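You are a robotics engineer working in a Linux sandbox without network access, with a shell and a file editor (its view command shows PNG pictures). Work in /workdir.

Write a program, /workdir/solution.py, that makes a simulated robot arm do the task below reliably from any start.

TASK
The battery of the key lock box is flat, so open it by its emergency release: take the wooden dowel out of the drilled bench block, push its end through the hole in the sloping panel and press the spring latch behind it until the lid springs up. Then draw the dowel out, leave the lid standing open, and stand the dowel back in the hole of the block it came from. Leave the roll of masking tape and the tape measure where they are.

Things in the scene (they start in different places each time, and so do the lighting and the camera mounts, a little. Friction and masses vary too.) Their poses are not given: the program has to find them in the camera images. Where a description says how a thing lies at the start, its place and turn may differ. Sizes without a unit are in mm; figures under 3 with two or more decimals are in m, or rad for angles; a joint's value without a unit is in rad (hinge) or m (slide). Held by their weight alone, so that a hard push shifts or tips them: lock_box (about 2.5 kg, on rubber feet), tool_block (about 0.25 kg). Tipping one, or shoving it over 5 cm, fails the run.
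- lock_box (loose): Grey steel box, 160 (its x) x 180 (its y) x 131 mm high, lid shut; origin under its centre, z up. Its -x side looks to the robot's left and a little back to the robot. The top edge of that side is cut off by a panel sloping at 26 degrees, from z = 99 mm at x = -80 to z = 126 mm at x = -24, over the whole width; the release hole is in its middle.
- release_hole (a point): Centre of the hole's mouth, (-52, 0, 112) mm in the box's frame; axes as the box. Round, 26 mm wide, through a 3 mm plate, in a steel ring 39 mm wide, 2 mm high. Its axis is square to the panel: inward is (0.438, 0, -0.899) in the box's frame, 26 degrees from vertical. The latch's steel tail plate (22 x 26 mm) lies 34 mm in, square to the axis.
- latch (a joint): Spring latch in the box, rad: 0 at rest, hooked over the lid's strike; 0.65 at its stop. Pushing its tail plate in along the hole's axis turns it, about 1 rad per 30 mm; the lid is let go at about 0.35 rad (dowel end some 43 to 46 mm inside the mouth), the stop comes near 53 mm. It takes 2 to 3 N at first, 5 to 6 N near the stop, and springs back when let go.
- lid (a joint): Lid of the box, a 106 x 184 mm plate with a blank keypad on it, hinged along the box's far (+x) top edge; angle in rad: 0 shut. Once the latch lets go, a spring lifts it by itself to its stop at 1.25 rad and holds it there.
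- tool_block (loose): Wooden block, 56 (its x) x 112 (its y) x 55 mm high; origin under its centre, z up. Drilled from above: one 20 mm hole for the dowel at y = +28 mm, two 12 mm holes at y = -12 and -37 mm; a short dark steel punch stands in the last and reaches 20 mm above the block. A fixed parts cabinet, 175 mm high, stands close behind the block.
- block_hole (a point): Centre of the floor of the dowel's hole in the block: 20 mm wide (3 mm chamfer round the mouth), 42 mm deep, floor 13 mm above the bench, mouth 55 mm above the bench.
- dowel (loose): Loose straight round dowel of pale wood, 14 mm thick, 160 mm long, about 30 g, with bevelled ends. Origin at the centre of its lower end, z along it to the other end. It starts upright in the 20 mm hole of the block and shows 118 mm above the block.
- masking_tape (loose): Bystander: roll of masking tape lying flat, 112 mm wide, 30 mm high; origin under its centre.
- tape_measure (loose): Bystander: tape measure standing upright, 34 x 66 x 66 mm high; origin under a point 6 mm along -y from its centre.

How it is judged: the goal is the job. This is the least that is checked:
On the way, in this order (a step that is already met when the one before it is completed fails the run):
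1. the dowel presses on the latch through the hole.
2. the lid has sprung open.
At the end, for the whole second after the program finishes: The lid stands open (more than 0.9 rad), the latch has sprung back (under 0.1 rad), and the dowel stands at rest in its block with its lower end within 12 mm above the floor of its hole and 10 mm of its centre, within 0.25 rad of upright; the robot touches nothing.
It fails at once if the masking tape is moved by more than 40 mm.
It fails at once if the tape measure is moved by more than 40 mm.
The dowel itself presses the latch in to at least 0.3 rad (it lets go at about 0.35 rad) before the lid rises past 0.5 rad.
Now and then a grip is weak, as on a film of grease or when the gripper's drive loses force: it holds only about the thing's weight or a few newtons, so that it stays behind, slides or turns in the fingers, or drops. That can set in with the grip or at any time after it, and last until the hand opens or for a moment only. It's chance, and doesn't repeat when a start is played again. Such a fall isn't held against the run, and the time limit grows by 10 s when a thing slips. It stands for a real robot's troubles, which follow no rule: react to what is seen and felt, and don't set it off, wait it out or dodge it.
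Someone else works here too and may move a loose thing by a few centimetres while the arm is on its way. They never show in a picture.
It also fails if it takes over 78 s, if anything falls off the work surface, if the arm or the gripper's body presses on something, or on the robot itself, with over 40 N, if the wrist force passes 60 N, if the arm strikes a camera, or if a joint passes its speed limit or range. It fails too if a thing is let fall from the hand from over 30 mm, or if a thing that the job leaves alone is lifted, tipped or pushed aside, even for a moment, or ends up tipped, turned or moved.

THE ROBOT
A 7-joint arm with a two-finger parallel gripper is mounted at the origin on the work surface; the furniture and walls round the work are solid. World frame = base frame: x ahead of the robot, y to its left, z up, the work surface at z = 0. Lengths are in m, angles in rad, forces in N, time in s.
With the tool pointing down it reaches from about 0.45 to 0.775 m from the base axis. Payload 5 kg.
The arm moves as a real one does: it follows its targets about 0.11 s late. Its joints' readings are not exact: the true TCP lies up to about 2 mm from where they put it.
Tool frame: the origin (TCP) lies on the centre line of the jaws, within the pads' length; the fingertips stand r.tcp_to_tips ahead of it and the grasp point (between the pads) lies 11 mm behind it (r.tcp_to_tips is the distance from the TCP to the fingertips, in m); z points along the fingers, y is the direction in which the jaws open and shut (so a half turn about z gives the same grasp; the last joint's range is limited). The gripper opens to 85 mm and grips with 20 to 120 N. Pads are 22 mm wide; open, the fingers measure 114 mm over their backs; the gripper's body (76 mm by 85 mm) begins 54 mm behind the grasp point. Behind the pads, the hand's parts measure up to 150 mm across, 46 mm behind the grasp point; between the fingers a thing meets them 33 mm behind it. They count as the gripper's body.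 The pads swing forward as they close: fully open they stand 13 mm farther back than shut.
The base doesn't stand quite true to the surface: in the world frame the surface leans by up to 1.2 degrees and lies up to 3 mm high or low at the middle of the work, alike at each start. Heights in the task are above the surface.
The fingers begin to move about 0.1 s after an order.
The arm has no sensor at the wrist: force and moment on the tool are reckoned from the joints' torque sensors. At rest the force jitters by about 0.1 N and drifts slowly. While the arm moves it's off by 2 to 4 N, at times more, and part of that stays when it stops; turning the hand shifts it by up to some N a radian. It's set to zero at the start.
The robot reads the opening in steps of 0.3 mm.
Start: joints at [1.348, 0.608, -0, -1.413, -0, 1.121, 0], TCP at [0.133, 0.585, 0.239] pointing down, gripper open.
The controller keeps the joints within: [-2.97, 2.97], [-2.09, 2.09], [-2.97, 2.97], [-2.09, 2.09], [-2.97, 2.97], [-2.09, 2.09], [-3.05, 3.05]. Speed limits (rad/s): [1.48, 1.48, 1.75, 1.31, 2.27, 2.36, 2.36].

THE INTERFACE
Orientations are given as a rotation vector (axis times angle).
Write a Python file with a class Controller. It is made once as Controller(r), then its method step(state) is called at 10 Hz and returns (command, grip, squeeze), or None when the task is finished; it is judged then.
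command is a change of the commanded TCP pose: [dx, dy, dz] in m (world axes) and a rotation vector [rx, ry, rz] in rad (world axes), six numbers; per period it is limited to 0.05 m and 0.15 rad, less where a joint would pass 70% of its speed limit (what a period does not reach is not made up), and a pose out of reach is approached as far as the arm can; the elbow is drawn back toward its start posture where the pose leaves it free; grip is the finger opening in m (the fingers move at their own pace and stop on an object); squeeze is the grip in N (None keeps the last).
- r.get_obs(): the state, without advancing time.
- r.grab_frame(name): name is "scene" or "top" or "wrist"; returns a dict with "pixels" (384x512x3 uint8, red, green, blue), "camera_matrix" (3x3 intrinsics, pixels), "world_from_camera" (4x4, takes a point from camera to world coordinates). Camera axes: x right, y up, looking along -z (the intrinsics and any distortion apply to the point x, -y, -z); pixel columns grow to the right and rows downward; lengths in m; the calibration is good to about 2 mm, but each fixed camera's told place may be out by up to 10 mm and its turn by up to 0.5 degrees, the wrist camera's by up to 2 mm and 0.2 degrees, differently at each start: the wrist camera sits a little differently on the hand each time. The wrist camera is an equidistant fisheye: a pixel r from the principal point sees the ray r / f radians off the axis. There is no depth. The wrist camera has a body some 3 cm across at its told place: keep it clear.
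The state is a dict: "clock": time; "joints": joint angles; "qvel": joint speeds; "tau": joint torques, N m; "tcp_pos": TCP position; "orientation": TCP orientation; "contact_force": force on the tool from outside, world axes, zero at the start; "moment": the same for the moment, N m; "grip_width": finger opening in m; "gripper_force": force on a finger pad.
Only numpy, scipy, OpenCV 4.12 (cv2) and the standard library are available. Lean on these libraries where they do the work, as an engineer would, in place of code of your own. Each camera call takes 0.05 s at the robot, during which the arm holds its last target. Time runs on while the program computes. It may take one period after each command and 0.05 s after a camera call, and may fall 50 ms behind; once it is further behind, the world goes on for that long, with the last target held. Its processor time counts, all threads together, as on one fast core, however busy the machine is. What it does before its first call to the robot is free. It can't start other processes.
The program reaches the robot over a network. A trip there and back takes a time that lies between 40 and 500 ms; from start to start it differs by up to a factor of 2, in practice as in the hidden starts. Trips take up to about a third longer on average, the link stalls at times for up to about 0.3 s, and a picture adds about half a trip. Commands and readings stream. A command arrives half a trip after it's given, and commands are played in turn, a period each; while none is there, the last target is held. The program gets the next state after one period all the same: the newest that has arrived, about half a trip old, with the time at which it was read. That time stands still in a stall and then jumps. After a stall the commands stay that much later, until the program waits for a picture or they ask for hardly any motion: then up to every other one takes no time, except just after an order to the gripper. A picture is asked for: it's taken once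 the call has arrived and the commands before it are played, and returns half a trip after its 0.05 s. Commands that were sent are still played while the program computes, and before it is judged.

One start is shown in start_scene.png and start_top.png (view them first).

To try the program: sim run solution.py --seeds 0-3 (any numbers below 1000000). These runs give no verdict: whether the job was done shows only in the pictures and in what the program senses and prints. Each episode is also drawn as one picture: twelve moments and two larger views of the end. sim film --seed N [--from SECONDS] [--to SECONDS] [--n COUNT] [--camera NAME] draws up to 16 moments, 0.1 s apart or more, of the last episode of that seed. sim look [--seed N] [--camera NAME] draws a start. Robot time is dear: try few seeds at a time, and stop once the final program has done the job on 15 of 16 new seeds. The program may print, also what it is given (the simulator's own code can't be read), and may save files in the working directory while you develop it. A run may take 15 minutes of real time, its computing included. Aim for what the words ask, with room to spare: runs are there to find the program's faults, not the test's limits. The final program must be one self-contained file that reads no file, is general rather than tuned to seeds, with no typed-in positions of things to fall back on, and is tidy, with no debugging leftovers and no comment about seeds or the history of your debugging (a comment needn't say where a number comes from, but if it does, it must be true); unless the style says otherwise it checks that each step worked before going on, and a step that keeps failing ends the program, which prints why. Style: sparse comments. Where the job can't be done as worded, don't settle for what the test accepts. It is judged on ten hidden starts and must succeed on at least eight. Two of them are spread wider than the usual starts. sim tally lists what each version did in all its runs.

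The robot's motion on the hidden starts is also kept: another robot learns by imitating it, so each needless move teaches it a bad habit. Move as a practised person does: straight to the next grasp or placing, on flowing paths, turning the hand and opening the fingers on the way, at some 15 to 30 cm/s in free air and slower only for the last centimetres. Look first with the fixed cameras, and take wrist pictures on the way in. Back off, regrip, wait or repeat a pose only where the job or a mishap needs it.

View /workdir/start_scene.png

View /workdir/start_top.png

```bash
cd /workdir; ls -la; sim --help; sim run --help; sim look --help; sim film --help; nproc; python3 -c "import cv2,scipy,numpy;print(cv2.__version__,scipy.__version__,numpy.__version__)"; pip list 2>/dev/null
```

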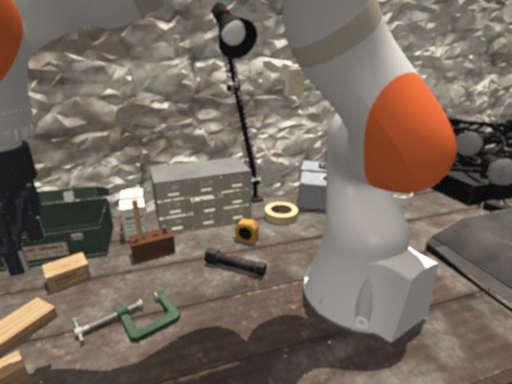

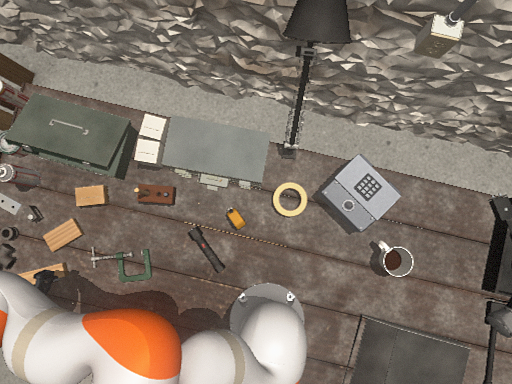

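```text
total 680
drwxr-xr-x  3 agent agent   4096 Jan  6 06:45 .
drwxr-xr-x 23 root  root    4096 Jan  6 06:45 ..
drwxr-xr-x  2 agent agent   4096 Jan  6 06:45 pics
-rw-r--r--  1 agent agent 304296 Jan  1  1970 start_scene.png
-rw-r--r--  1 agent agent 373972 Jan  1  1970 start_top.png
usage: sim [-h] {run,look,film,tally} ...

positional arguments:
  {run,look,film,tally}

options:
  -h, --help            show this help message and exit
usage: sim run [-h] [--seeds SEEDS] [--film] program

positional arguments:
  program

options:
  -h, --help     show this help message and exit
  --seeds SEEDS
  --film
usage: sim look [-h] [--seed SEED] [--camera CAMERA]

options:
  -h, --help       show this help message and exit
  --seed SEED
  --camera CAMERA
usage: sim film [-h] [--seed SEED] [--from START] [--to STOP] [--n N]
                [--camera CAMERA]

options:
  -h, --help       show this help message and exit
  --seed SEED
  --from START
  --to STOP
  --n N
  --camera CAMERA
4
4.12.0 1.16.1 2.3.5
```

```bash
cd /workdir; sim look --seed 1; sim look --seed 2 --camera wrist; sim look --seed 2 --camera top; ls pics; sim tally
```

```text
picture: /workdir/pics/look_1.png
picture: /workdir/pics/look_2.png
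picture: /workdir/pics/look_3.png
look_1.png
look_2.png
look_3.png
no runs yet
```

View /workdir/pics/look_1.png

View /workdir/pics/look_2.png

View /workdir/pics/look_3.png

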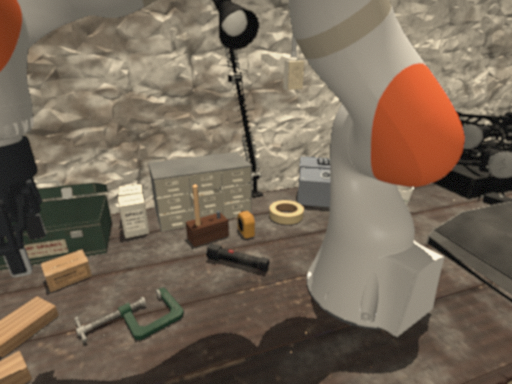

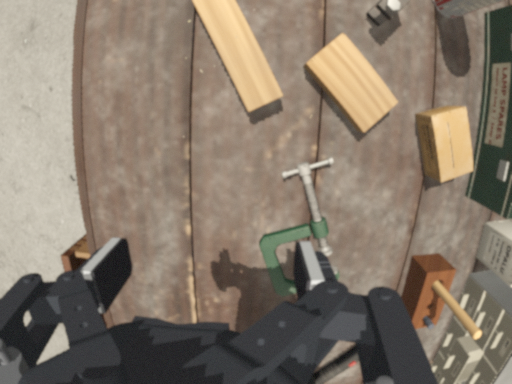

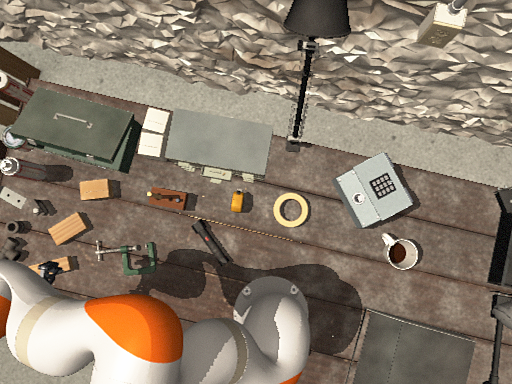

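```bash
cd /workdir; mkdir -p d; cat > probe.py <<'E'
import numpy as np, pickle, time, os
class Controller:
    def __init__(s,r):
        s.r=r
    def step(s,st):
        r=s.r
        print([a for a in dir(r) if not a.startswith('_')], r.tcp_to_tips)
        out={'st':st}
        for n in ('top','scene','wrist'):
            out[n]=r.grab_frame(n); print(n, r.get_obs()['clock'], list(out[n].keys()))
        i=len([f for f in os.listdir('/workdir/d') if f.startswith('p')])
        pickle.dump(out,open('/workdir/d/p%d_%d.pkl'%(i,os.getpid()),'wb'))
        if i==0:
          np.set_printoptions(precision=4,suppress=True)
          print(st)
          for n in ('top','scene','wrist'): print(out[n]['camera_matrix'],out[n]['world_from_camera'])
        return None
E
time sim run probe.py --seeds 0-7; ls d
```

```text
seed 0: ran (2.53 s)
  peaks (forces smoothed over 0.04 s; joint_speed as a share of its limit): {'wrist_N': 0.04, 'joint_speed': 0.0}
  printed:
    ['Unreachable', 'get_obs', 'grab_frame', 'tcp_to_tips'] 0.008
    top 0.2667 ['pixels', 'camera_matrix', 'world_from_camera']
    scene 0.6833 ['pixels', 'camera_matrix', 'world_from_camera']
    wrist 1.075 ['pixels', 'camera_matrix', 'world_from_camera']
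seed 1: ran (2.5 s)
  peaks (forces smoothed over 0.04 s; joint_speed as a share of its limit): {'wrist_N': 0.04, 'joint_speed': 0.0}
  printed:
    ['Unreachable', 'get_obs', 'grab_frame', 'tcp_to_tips'] 0.008
    top 0.275 ['pixels', 'camera_matrix', 'world_from_camera']
    scene 0.6 ['pixels', 'camera_matrix', 'world_from_camera']
    wrist 1.0833 ['pixels', 'camera_matrix', 'world_from_camera']
seed 2: ran (2.23 s)
  peaks (forces smoothed over 0.04 s; joint_speed as a share of its limit): {'wrist_N': 0.04, 'joint_speed': 0.0}
  printed:
    ['Unreachable', 'get_obs', 'grab_frame', 'tcp_to_tips'] 0.008
    top 0.2583 ['pixels', 'camera_matrix', 'world_from_camera']
    scene 0.5417 ['pixels', 'camera_matrix', 'world_from_camera']
    wrist 0.85 ['pixels', 'camera_matrix', 'world_from_camera']
    {'clock': 0.0, 'joints': array([ 1.348 ,  0.6078,  0.    , -1.4132, -0.    ,  1.1206,  0.    ]), 'qvel': array([ 0.0008,  0.0005,  0.001 , -0.0012,  0.0004,  0.0003,  0.0001]), 'tau': array([  0.6288, -58.2493,  -0.2289,  23.8746,  -0.6086,   0.0204,
            -0.01  ]), 'tcp_pos': array([0.1326, 0.5852, 0.2393]), 'orientation': array([ 2.4546,  1.9607, -0.    ]), 'contact_force': array([0., 0., 0.]), 'moment': array([ 0.0016,  0.0085, -0.0046]), 'gripper_force': 0.0, 'grip_width': 0.085272}
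    [[433.572    0.     259.8738]
     [  0.     433.572  195.2964]
     [  0.       0.       1.    ]] [[-0.03    0.9963 -0.081   0.277 ]
     [-0.9995 -0.0303 -0.0034  0.0218]
     [-0.0058  0.0808  0.9967  1.4452]
     [ 0.      0.      0.      1.    ]]
    [[313.4657   0.     249.0837]
     [  0.     313.4657 193.1191]
     [  0.       0.       1.    ]] [[-0.565   0.3446 -0.7496 -0.3596]
     [-0.825  -0.2445  0.5094  0.5109]
     [-0.0077  0.9063  0.4225  0.5018]
     [ 0.      0.      0.      1.    ]]
    [[297.3186   0.     255.4689]
     [  0.     297.3186 190.0037]
     [  0.       0.       1.    ]] [[ 0.9751  0.2125  0.0629  0.1718]
     [-0.2216  0.9356  0.2749  0.6497]
     [-0.0005 -0.282   0.9594  0.3746]
     [ 0.      0.      0.      1.    ]]
seed 3: ran (2.36 s)
  peaks (forces smoothed over 0.04 s; joint_speed as a share of its limit): {'wrist_N': 0.04, 'joint_speed': 0.0}
  printed:
    ['Unreachable', 'get_obs', 'grab_frame', 'tcp_to_tips'] 0.008
    top 0.25 ['pixels', 'camera_matrix', 'world_from_camera']
    scene 0.5667 ['pixels', 'camera_matrix', 'world_from_camera']
    wrist 0.9667 ['pixels', 'camera_matrix', 'world_from_camera']
seed 4: ran (2.25 s)
  peaks (forces smoothed over 0.04 s; joint_speed as a share of its limit): {'wrist_N': 0.04, 'joint_speed': 0.0}
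  printed:
    ['Unreachable', 'get_obs', 'grab_frame', 'tcp_to_tips'] 0.008
    top 0.2417 ['pixels', 'camera_matrix', 'world_from_camera']
    scene 0.575 ['pixels', 'camera_matrix', 'world_from_camera']
    wrist 0.8667 ['pixels', 'camera_matrix', 'world_from_camera']
seed 5: ran (2.53 s)
  peaks (forces smoothed over 0.04 s; joint_speed as a share of its limit): {'wrist_N': 0.04, 'joint_speed': 0.0}
  printed:
    ['Unreachable', 'get_obs', 'grab_frame', 'tcp_to_tips'] 0.008
    top 0.4167 ['pixels', 'camera_matrix', 'world_from_camera']
    scene 0.775 ['pixels', 'camera_matrix', 'world_from_camera']
    wrist 1.1333 ['pixels', 'camera_matrix', 'world_from_camera']
seed 6: ran (2.14 s)
  peaks (forces smoothed over 0.04 s; joint_speed as a share of its limit): {'wrist_N': 0.04, 'joint_speed': 0.0}
  printed:
    ['Unreachable', 'get_obs', 'grab_frame', 'tcp_to_tips'] 0.008
    top 0.175 ['pixels', 'camera_matrix', 'world_from_camera']
    scene 0.4917 ['pixels', 'camera_matrix', 'world_from_camera']
    wrist 0.7667 ['pixels', 'camera_matrix', 'world_from_camera']
seed 7: ran (2.05 s)
  peaks (forces smoothed over 0.04 s; joint_speed as a share of its limit): {'wrist_N': 0.04, 'joint_speed': 0.0}
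  printed:
    ['Unreachable', 'get_obs', 'grab_frame', 'tcp_to_tips'] 0.008
    top 0.1833 ['pixels', 'camera_matrix', 'world_from_camera']
    scene 0.4417 ['pixels', 'camera_matrix', 'world_from_camera']
    wrist 0.6917 ['pixels', 'camera_matrix', 'world_from_camera']
8 run
p0_876.pkl
p1_880.pkl
p2_879.pkl
p3_877.pkl
p4_908.pkl
p5_911.pkl
p6_914.pkl
p7_922.pkl

real	0m21.518s
user	0m0.023s
sys	0m0.008s
```

```bash
cd /workdir; cat > v.py <<'E'
import pickle,glob,cv2,numpy as np
fs=sorted(glob.glob('d/p*.pkl'))
D=[pickle.load(open(f,'rb')) for f in fs]
def mont(ims,c):
    while len(ims)%c: ims.append(ims[0]*0)
    return np.vstack([np.hstack(ims[i:i+c]) for i in range(0,len(ims),c)])
def sv(n,im): cv2.imwrite('pics/'+n+'.png',im[...,::-1])
if __name__=='__main__':
  sv('a',mont([cv2.resize(d['top']['pixels'][110:270,100:430],None,fx=2.5,fy=2.5,interpolation=cv2.INTER_CUBIC) for d in D],2))
  sv('b',mont([cv2.resize(d['scene']['pixels'][140:280,100:340],None,fx=3,fy=3,interpolation=cv2.INTER_CUBIC) for d in D],2))
  sv('c',mont([d['wrist']['pixels'] for d in D],3))
  from scipy.spatial.transform import Rotation as R
  np.set_printoptions(precision=4,suppress=True)
  for d in D:
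    T=np.eye(4);T[:3,:3]=R.from_rotvec(d['st']['orientation']).as_matrix();T[:3,3]=d['st']['tcp_pos']
    print((np.linalg.inv(T)@d['wrist']['world_from_camera'])[:3].ravel(), d['wrist']['camera_matrix'].ravel()[[0,2,5]],d['top']['world_from_camera'][:3,3])
E
python3 v.py
```

View /workdir/pics/a.png

View /workdir/pics/b.png

View /workdir/pics/c.png

```text
[-0.0007  0.9594  0.2819  0.0716  1.      0.0005  0.0006  0.024   0.0005
  0.2819 -0.9594 -0.1353] [297.3186 255.4689 190.0037] [0.277  0.0218 1.4452]
[-0.0007  0.9594  0.2819  0.0716  1.      0.0005  0.0006  0.024   0.0005
  0.2819 -0.9594 -0.1353] [297.3186 255.4689 190.0037] [0.2876 0.0312 1.412 ]
[-0.0007  0.9594  0.282   0.0716  1.      0.0005  0.0006  0.024   0.0005
  0.282  -0.9594 -0.1353] [297.3186 255.4689 190.0037] [0.2919 0.0216 1.4395]
[-0.0007  0.9594  0.282   0.0716  1.      0.0005  0.0006  0.024   0.0005
  0.282  -0.9594 -0.1353] [297.3186 255.4689 190.0037] [0.2927 0.0404 1.4197]
[-0.0007  0.9594  0.282   0.0716  1.      0.0005  0.0006  0.024   0.0005
  0.282  -0.9594 -0.1353] [297.3186 255.4689 190.0037] [0.2907 0.0289 1.4069]
[-0.0007  0.9594  0.282   0.0716  1.      0.0005  0.0006  0.024   0.0005
  0.282  -0.9594 -0.1353] [297.3186 255.4689 190.0037] [0.266  0.0283 1.4378]
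[-0.0007  0.9594  0.282   0.0716  1.      0.0005  0.0006  0.024   0.0005
  0.282  -0.9594 -0.1353] [297.3186 255.4689 190.0037] [0.272  0.0106 1.4416]
[-0.0007  0.9594  0.2819  0.0716  1.      0.0005  0.0006  0.024   0.0005
  0.2819 -0.9594 -0.1353] [297.3186 255.4689 190.0037] [0.288  0.038  1.4097]
```

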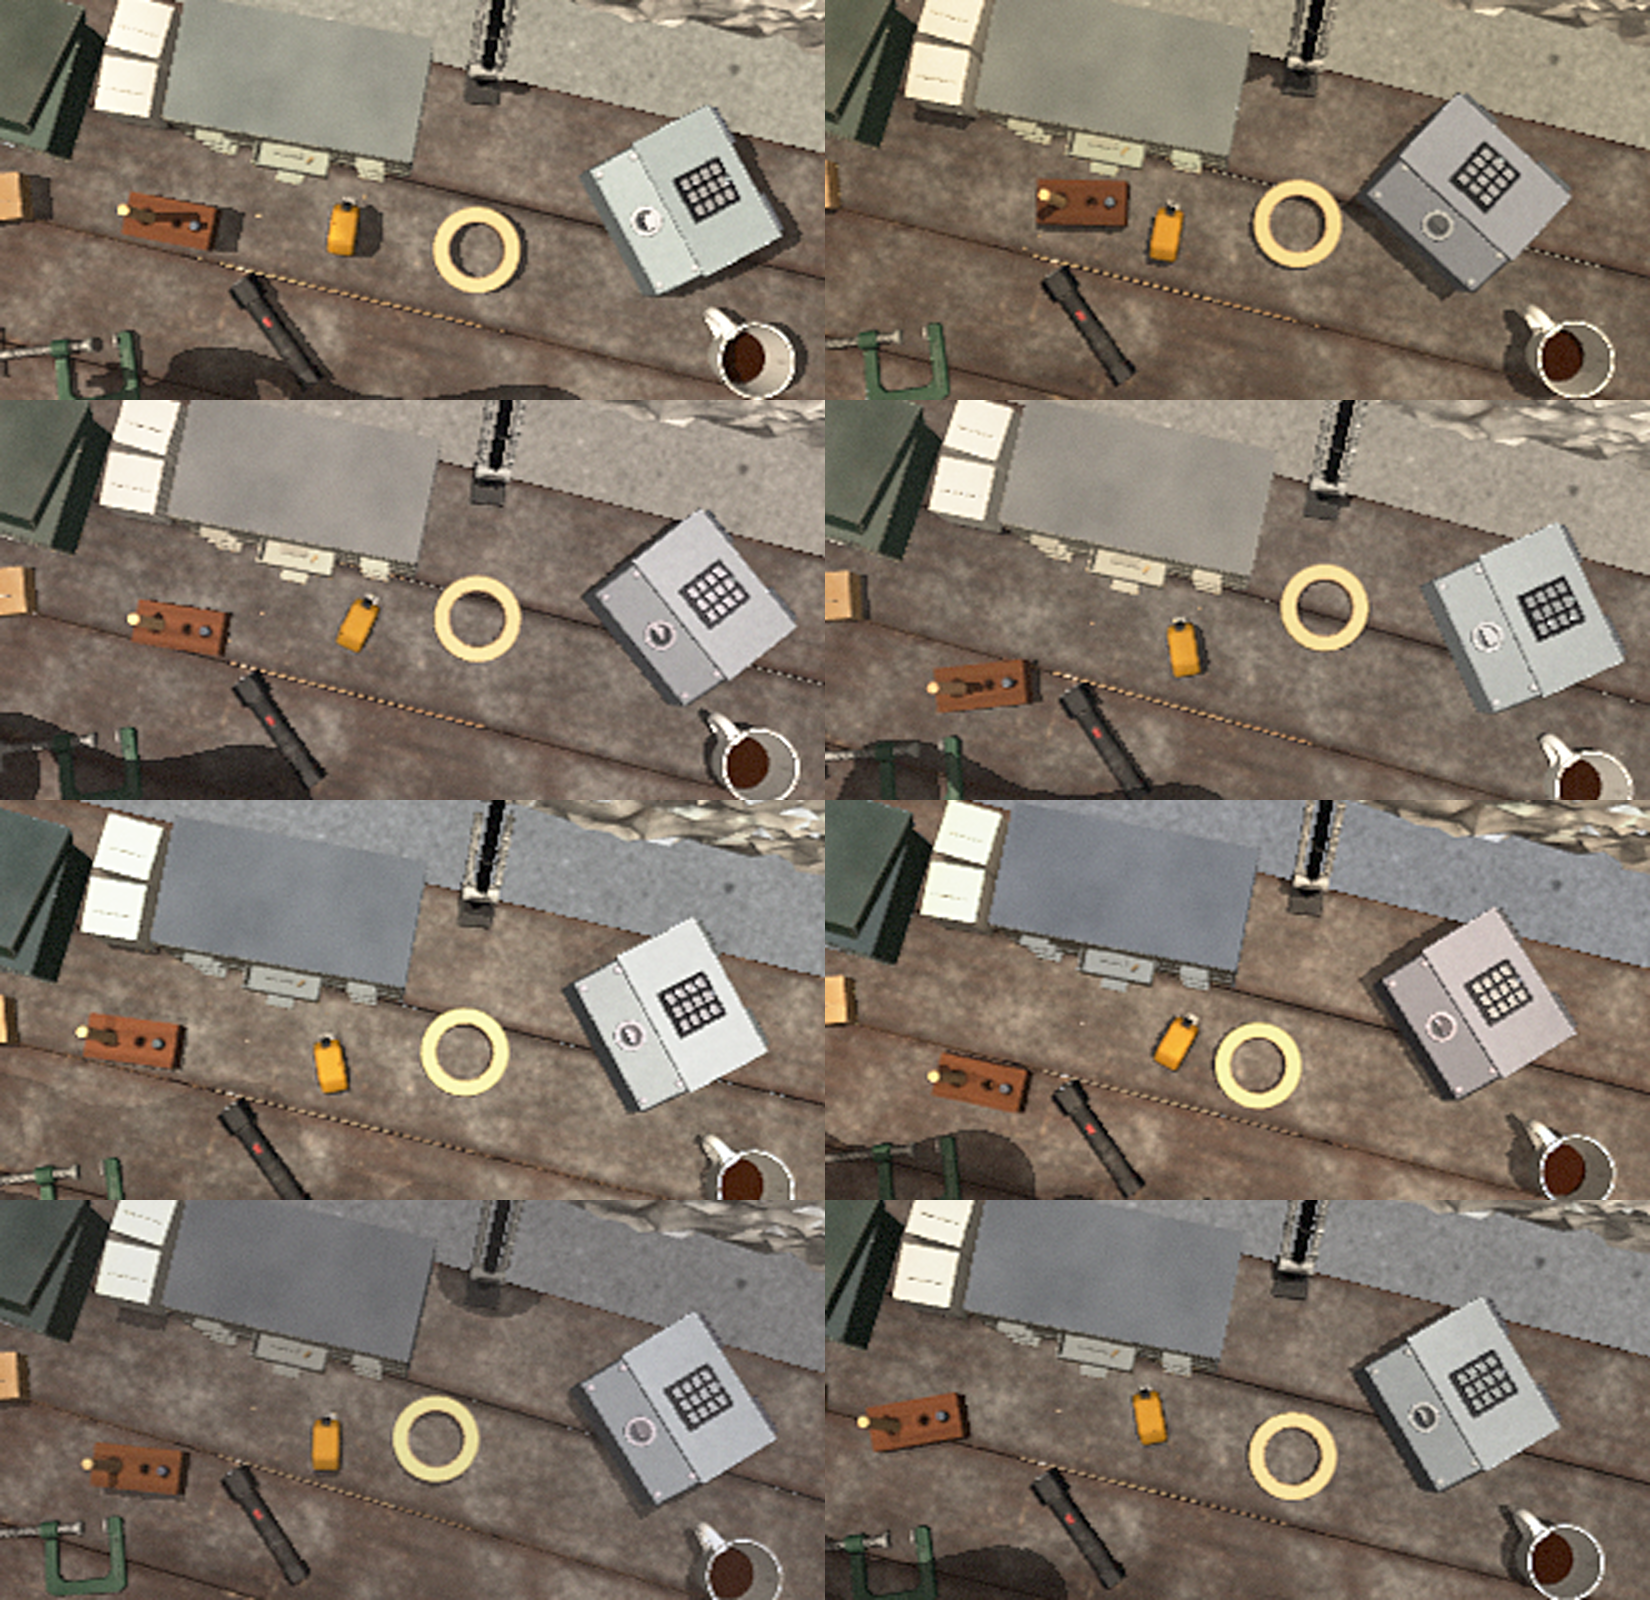

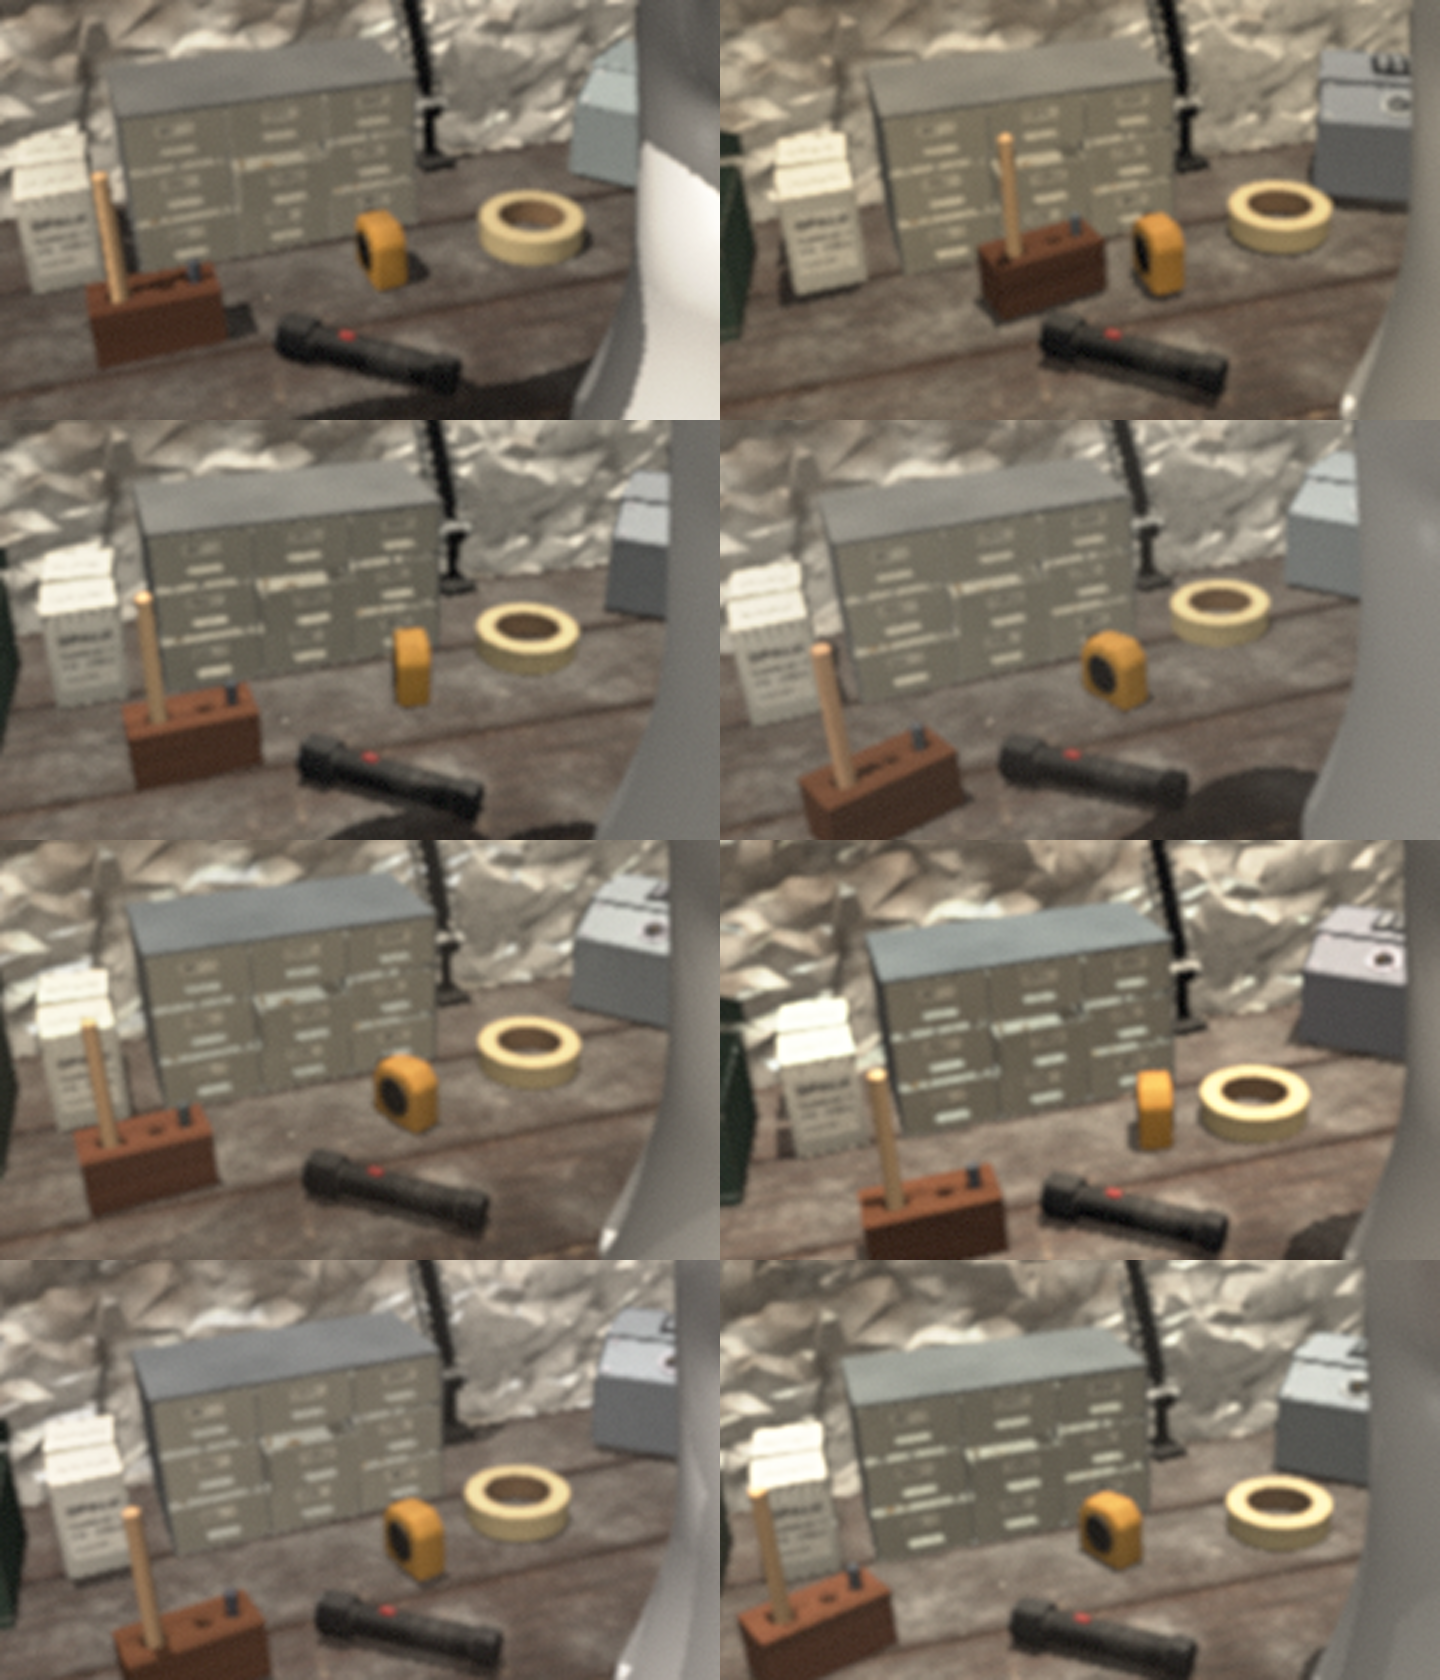

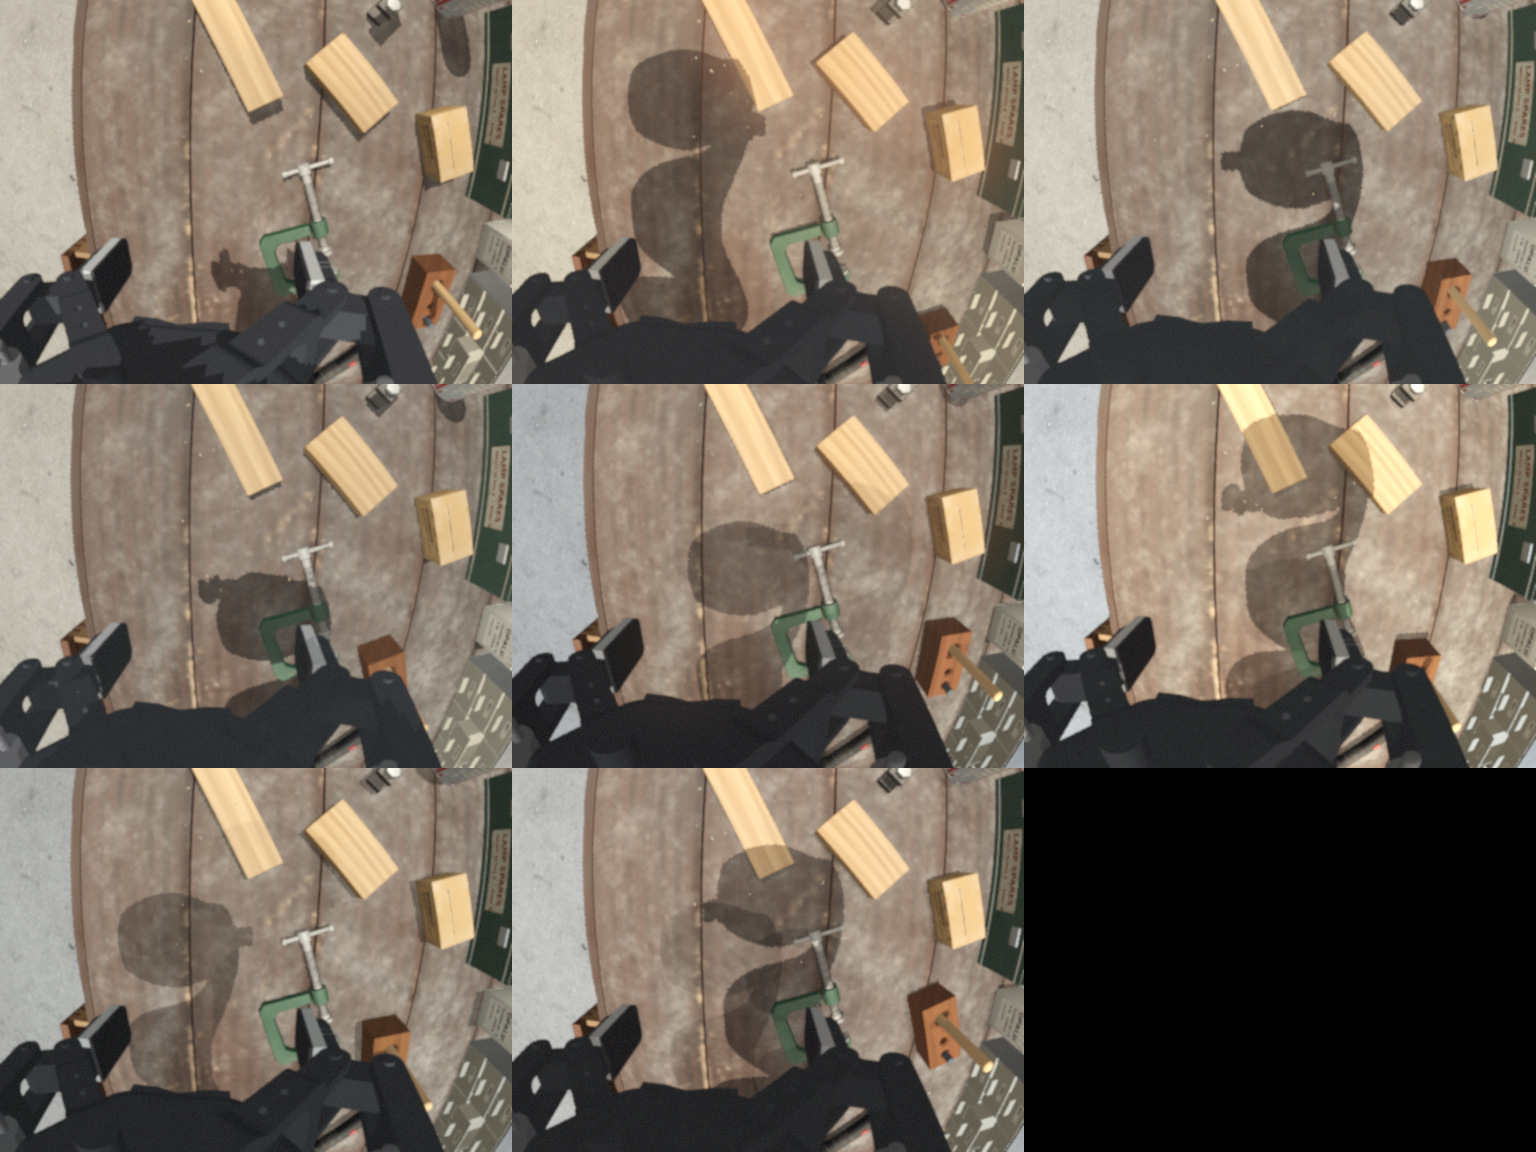

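```bash
cd /workdir; cat > g.py <<'E'
from v import *
np.set_printoptions(precision=3,suppress=True)
def proj(f,P):
    T=f['world_from_camera'];K=f['camera_matrix'];c=(P-T[:3,3])@T[:3,:3]*[1,-1,-1]
    return c[...,:2]/c[...,2:]*K[0,0]+K[:2,2]
def ray(f,u):
    T=f['world_from_camera'];K=f['camera_matrix'];d=np.r_[(np.array(u)-K[:2,2])/K[0,0],1]*[1,-1,-1]
    d=T[:3,:3]@d;return T[:3,3],d/np.linalg.norm(d)
def rect(f,z,x0=0.95,y0=0.8,s=0.001,n=(900,1500)):
    X,Y=np.meshgrid(x0-s*np.arange(n[0]),y0-s*np.arange(n[1]),indexing='ij')
    u=proj(f,np.dstack([X,Y,X*0+z])).astype('f4')
    im=cv2.remap(f['pixels'],u[...,0],u[...,1],cv2.INTER_CUBIC)
    for x in np.arange(0,1,.1):
        r=int((x0-x)/s);cv2.line(im,(0,r),(n[1],r),(0,255,255),1);cv2.putText(im,'%.1f'%x,(0,r),0,.5,(255,255,0))
    for y in np.arange(-.7,.9,.1):
        r=int((y0-y)/s);cv2.line(im,(r,0),(r,n[0]),(0,255,255),1);cv2.putText(im,'%.1f'%y,(r,12),0,.5,(255,255,0))
    return im
if __name__=='__main__':
  sv('a',np.vstack([rect(D[0]['top'],0.0),rect(D[0]['top'],0.131)[150:650]]))
  sv('b',np.vstack([cv2.resize(D[0][k]['pixels'],None,fx=2.5,fy=2.5,interpolation=cv2.INTER_CUBIC) for k in('top','scene')]))
E
python3 g.py
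```

View /workdir/pics/a.png

View /workdir/pics/b.png

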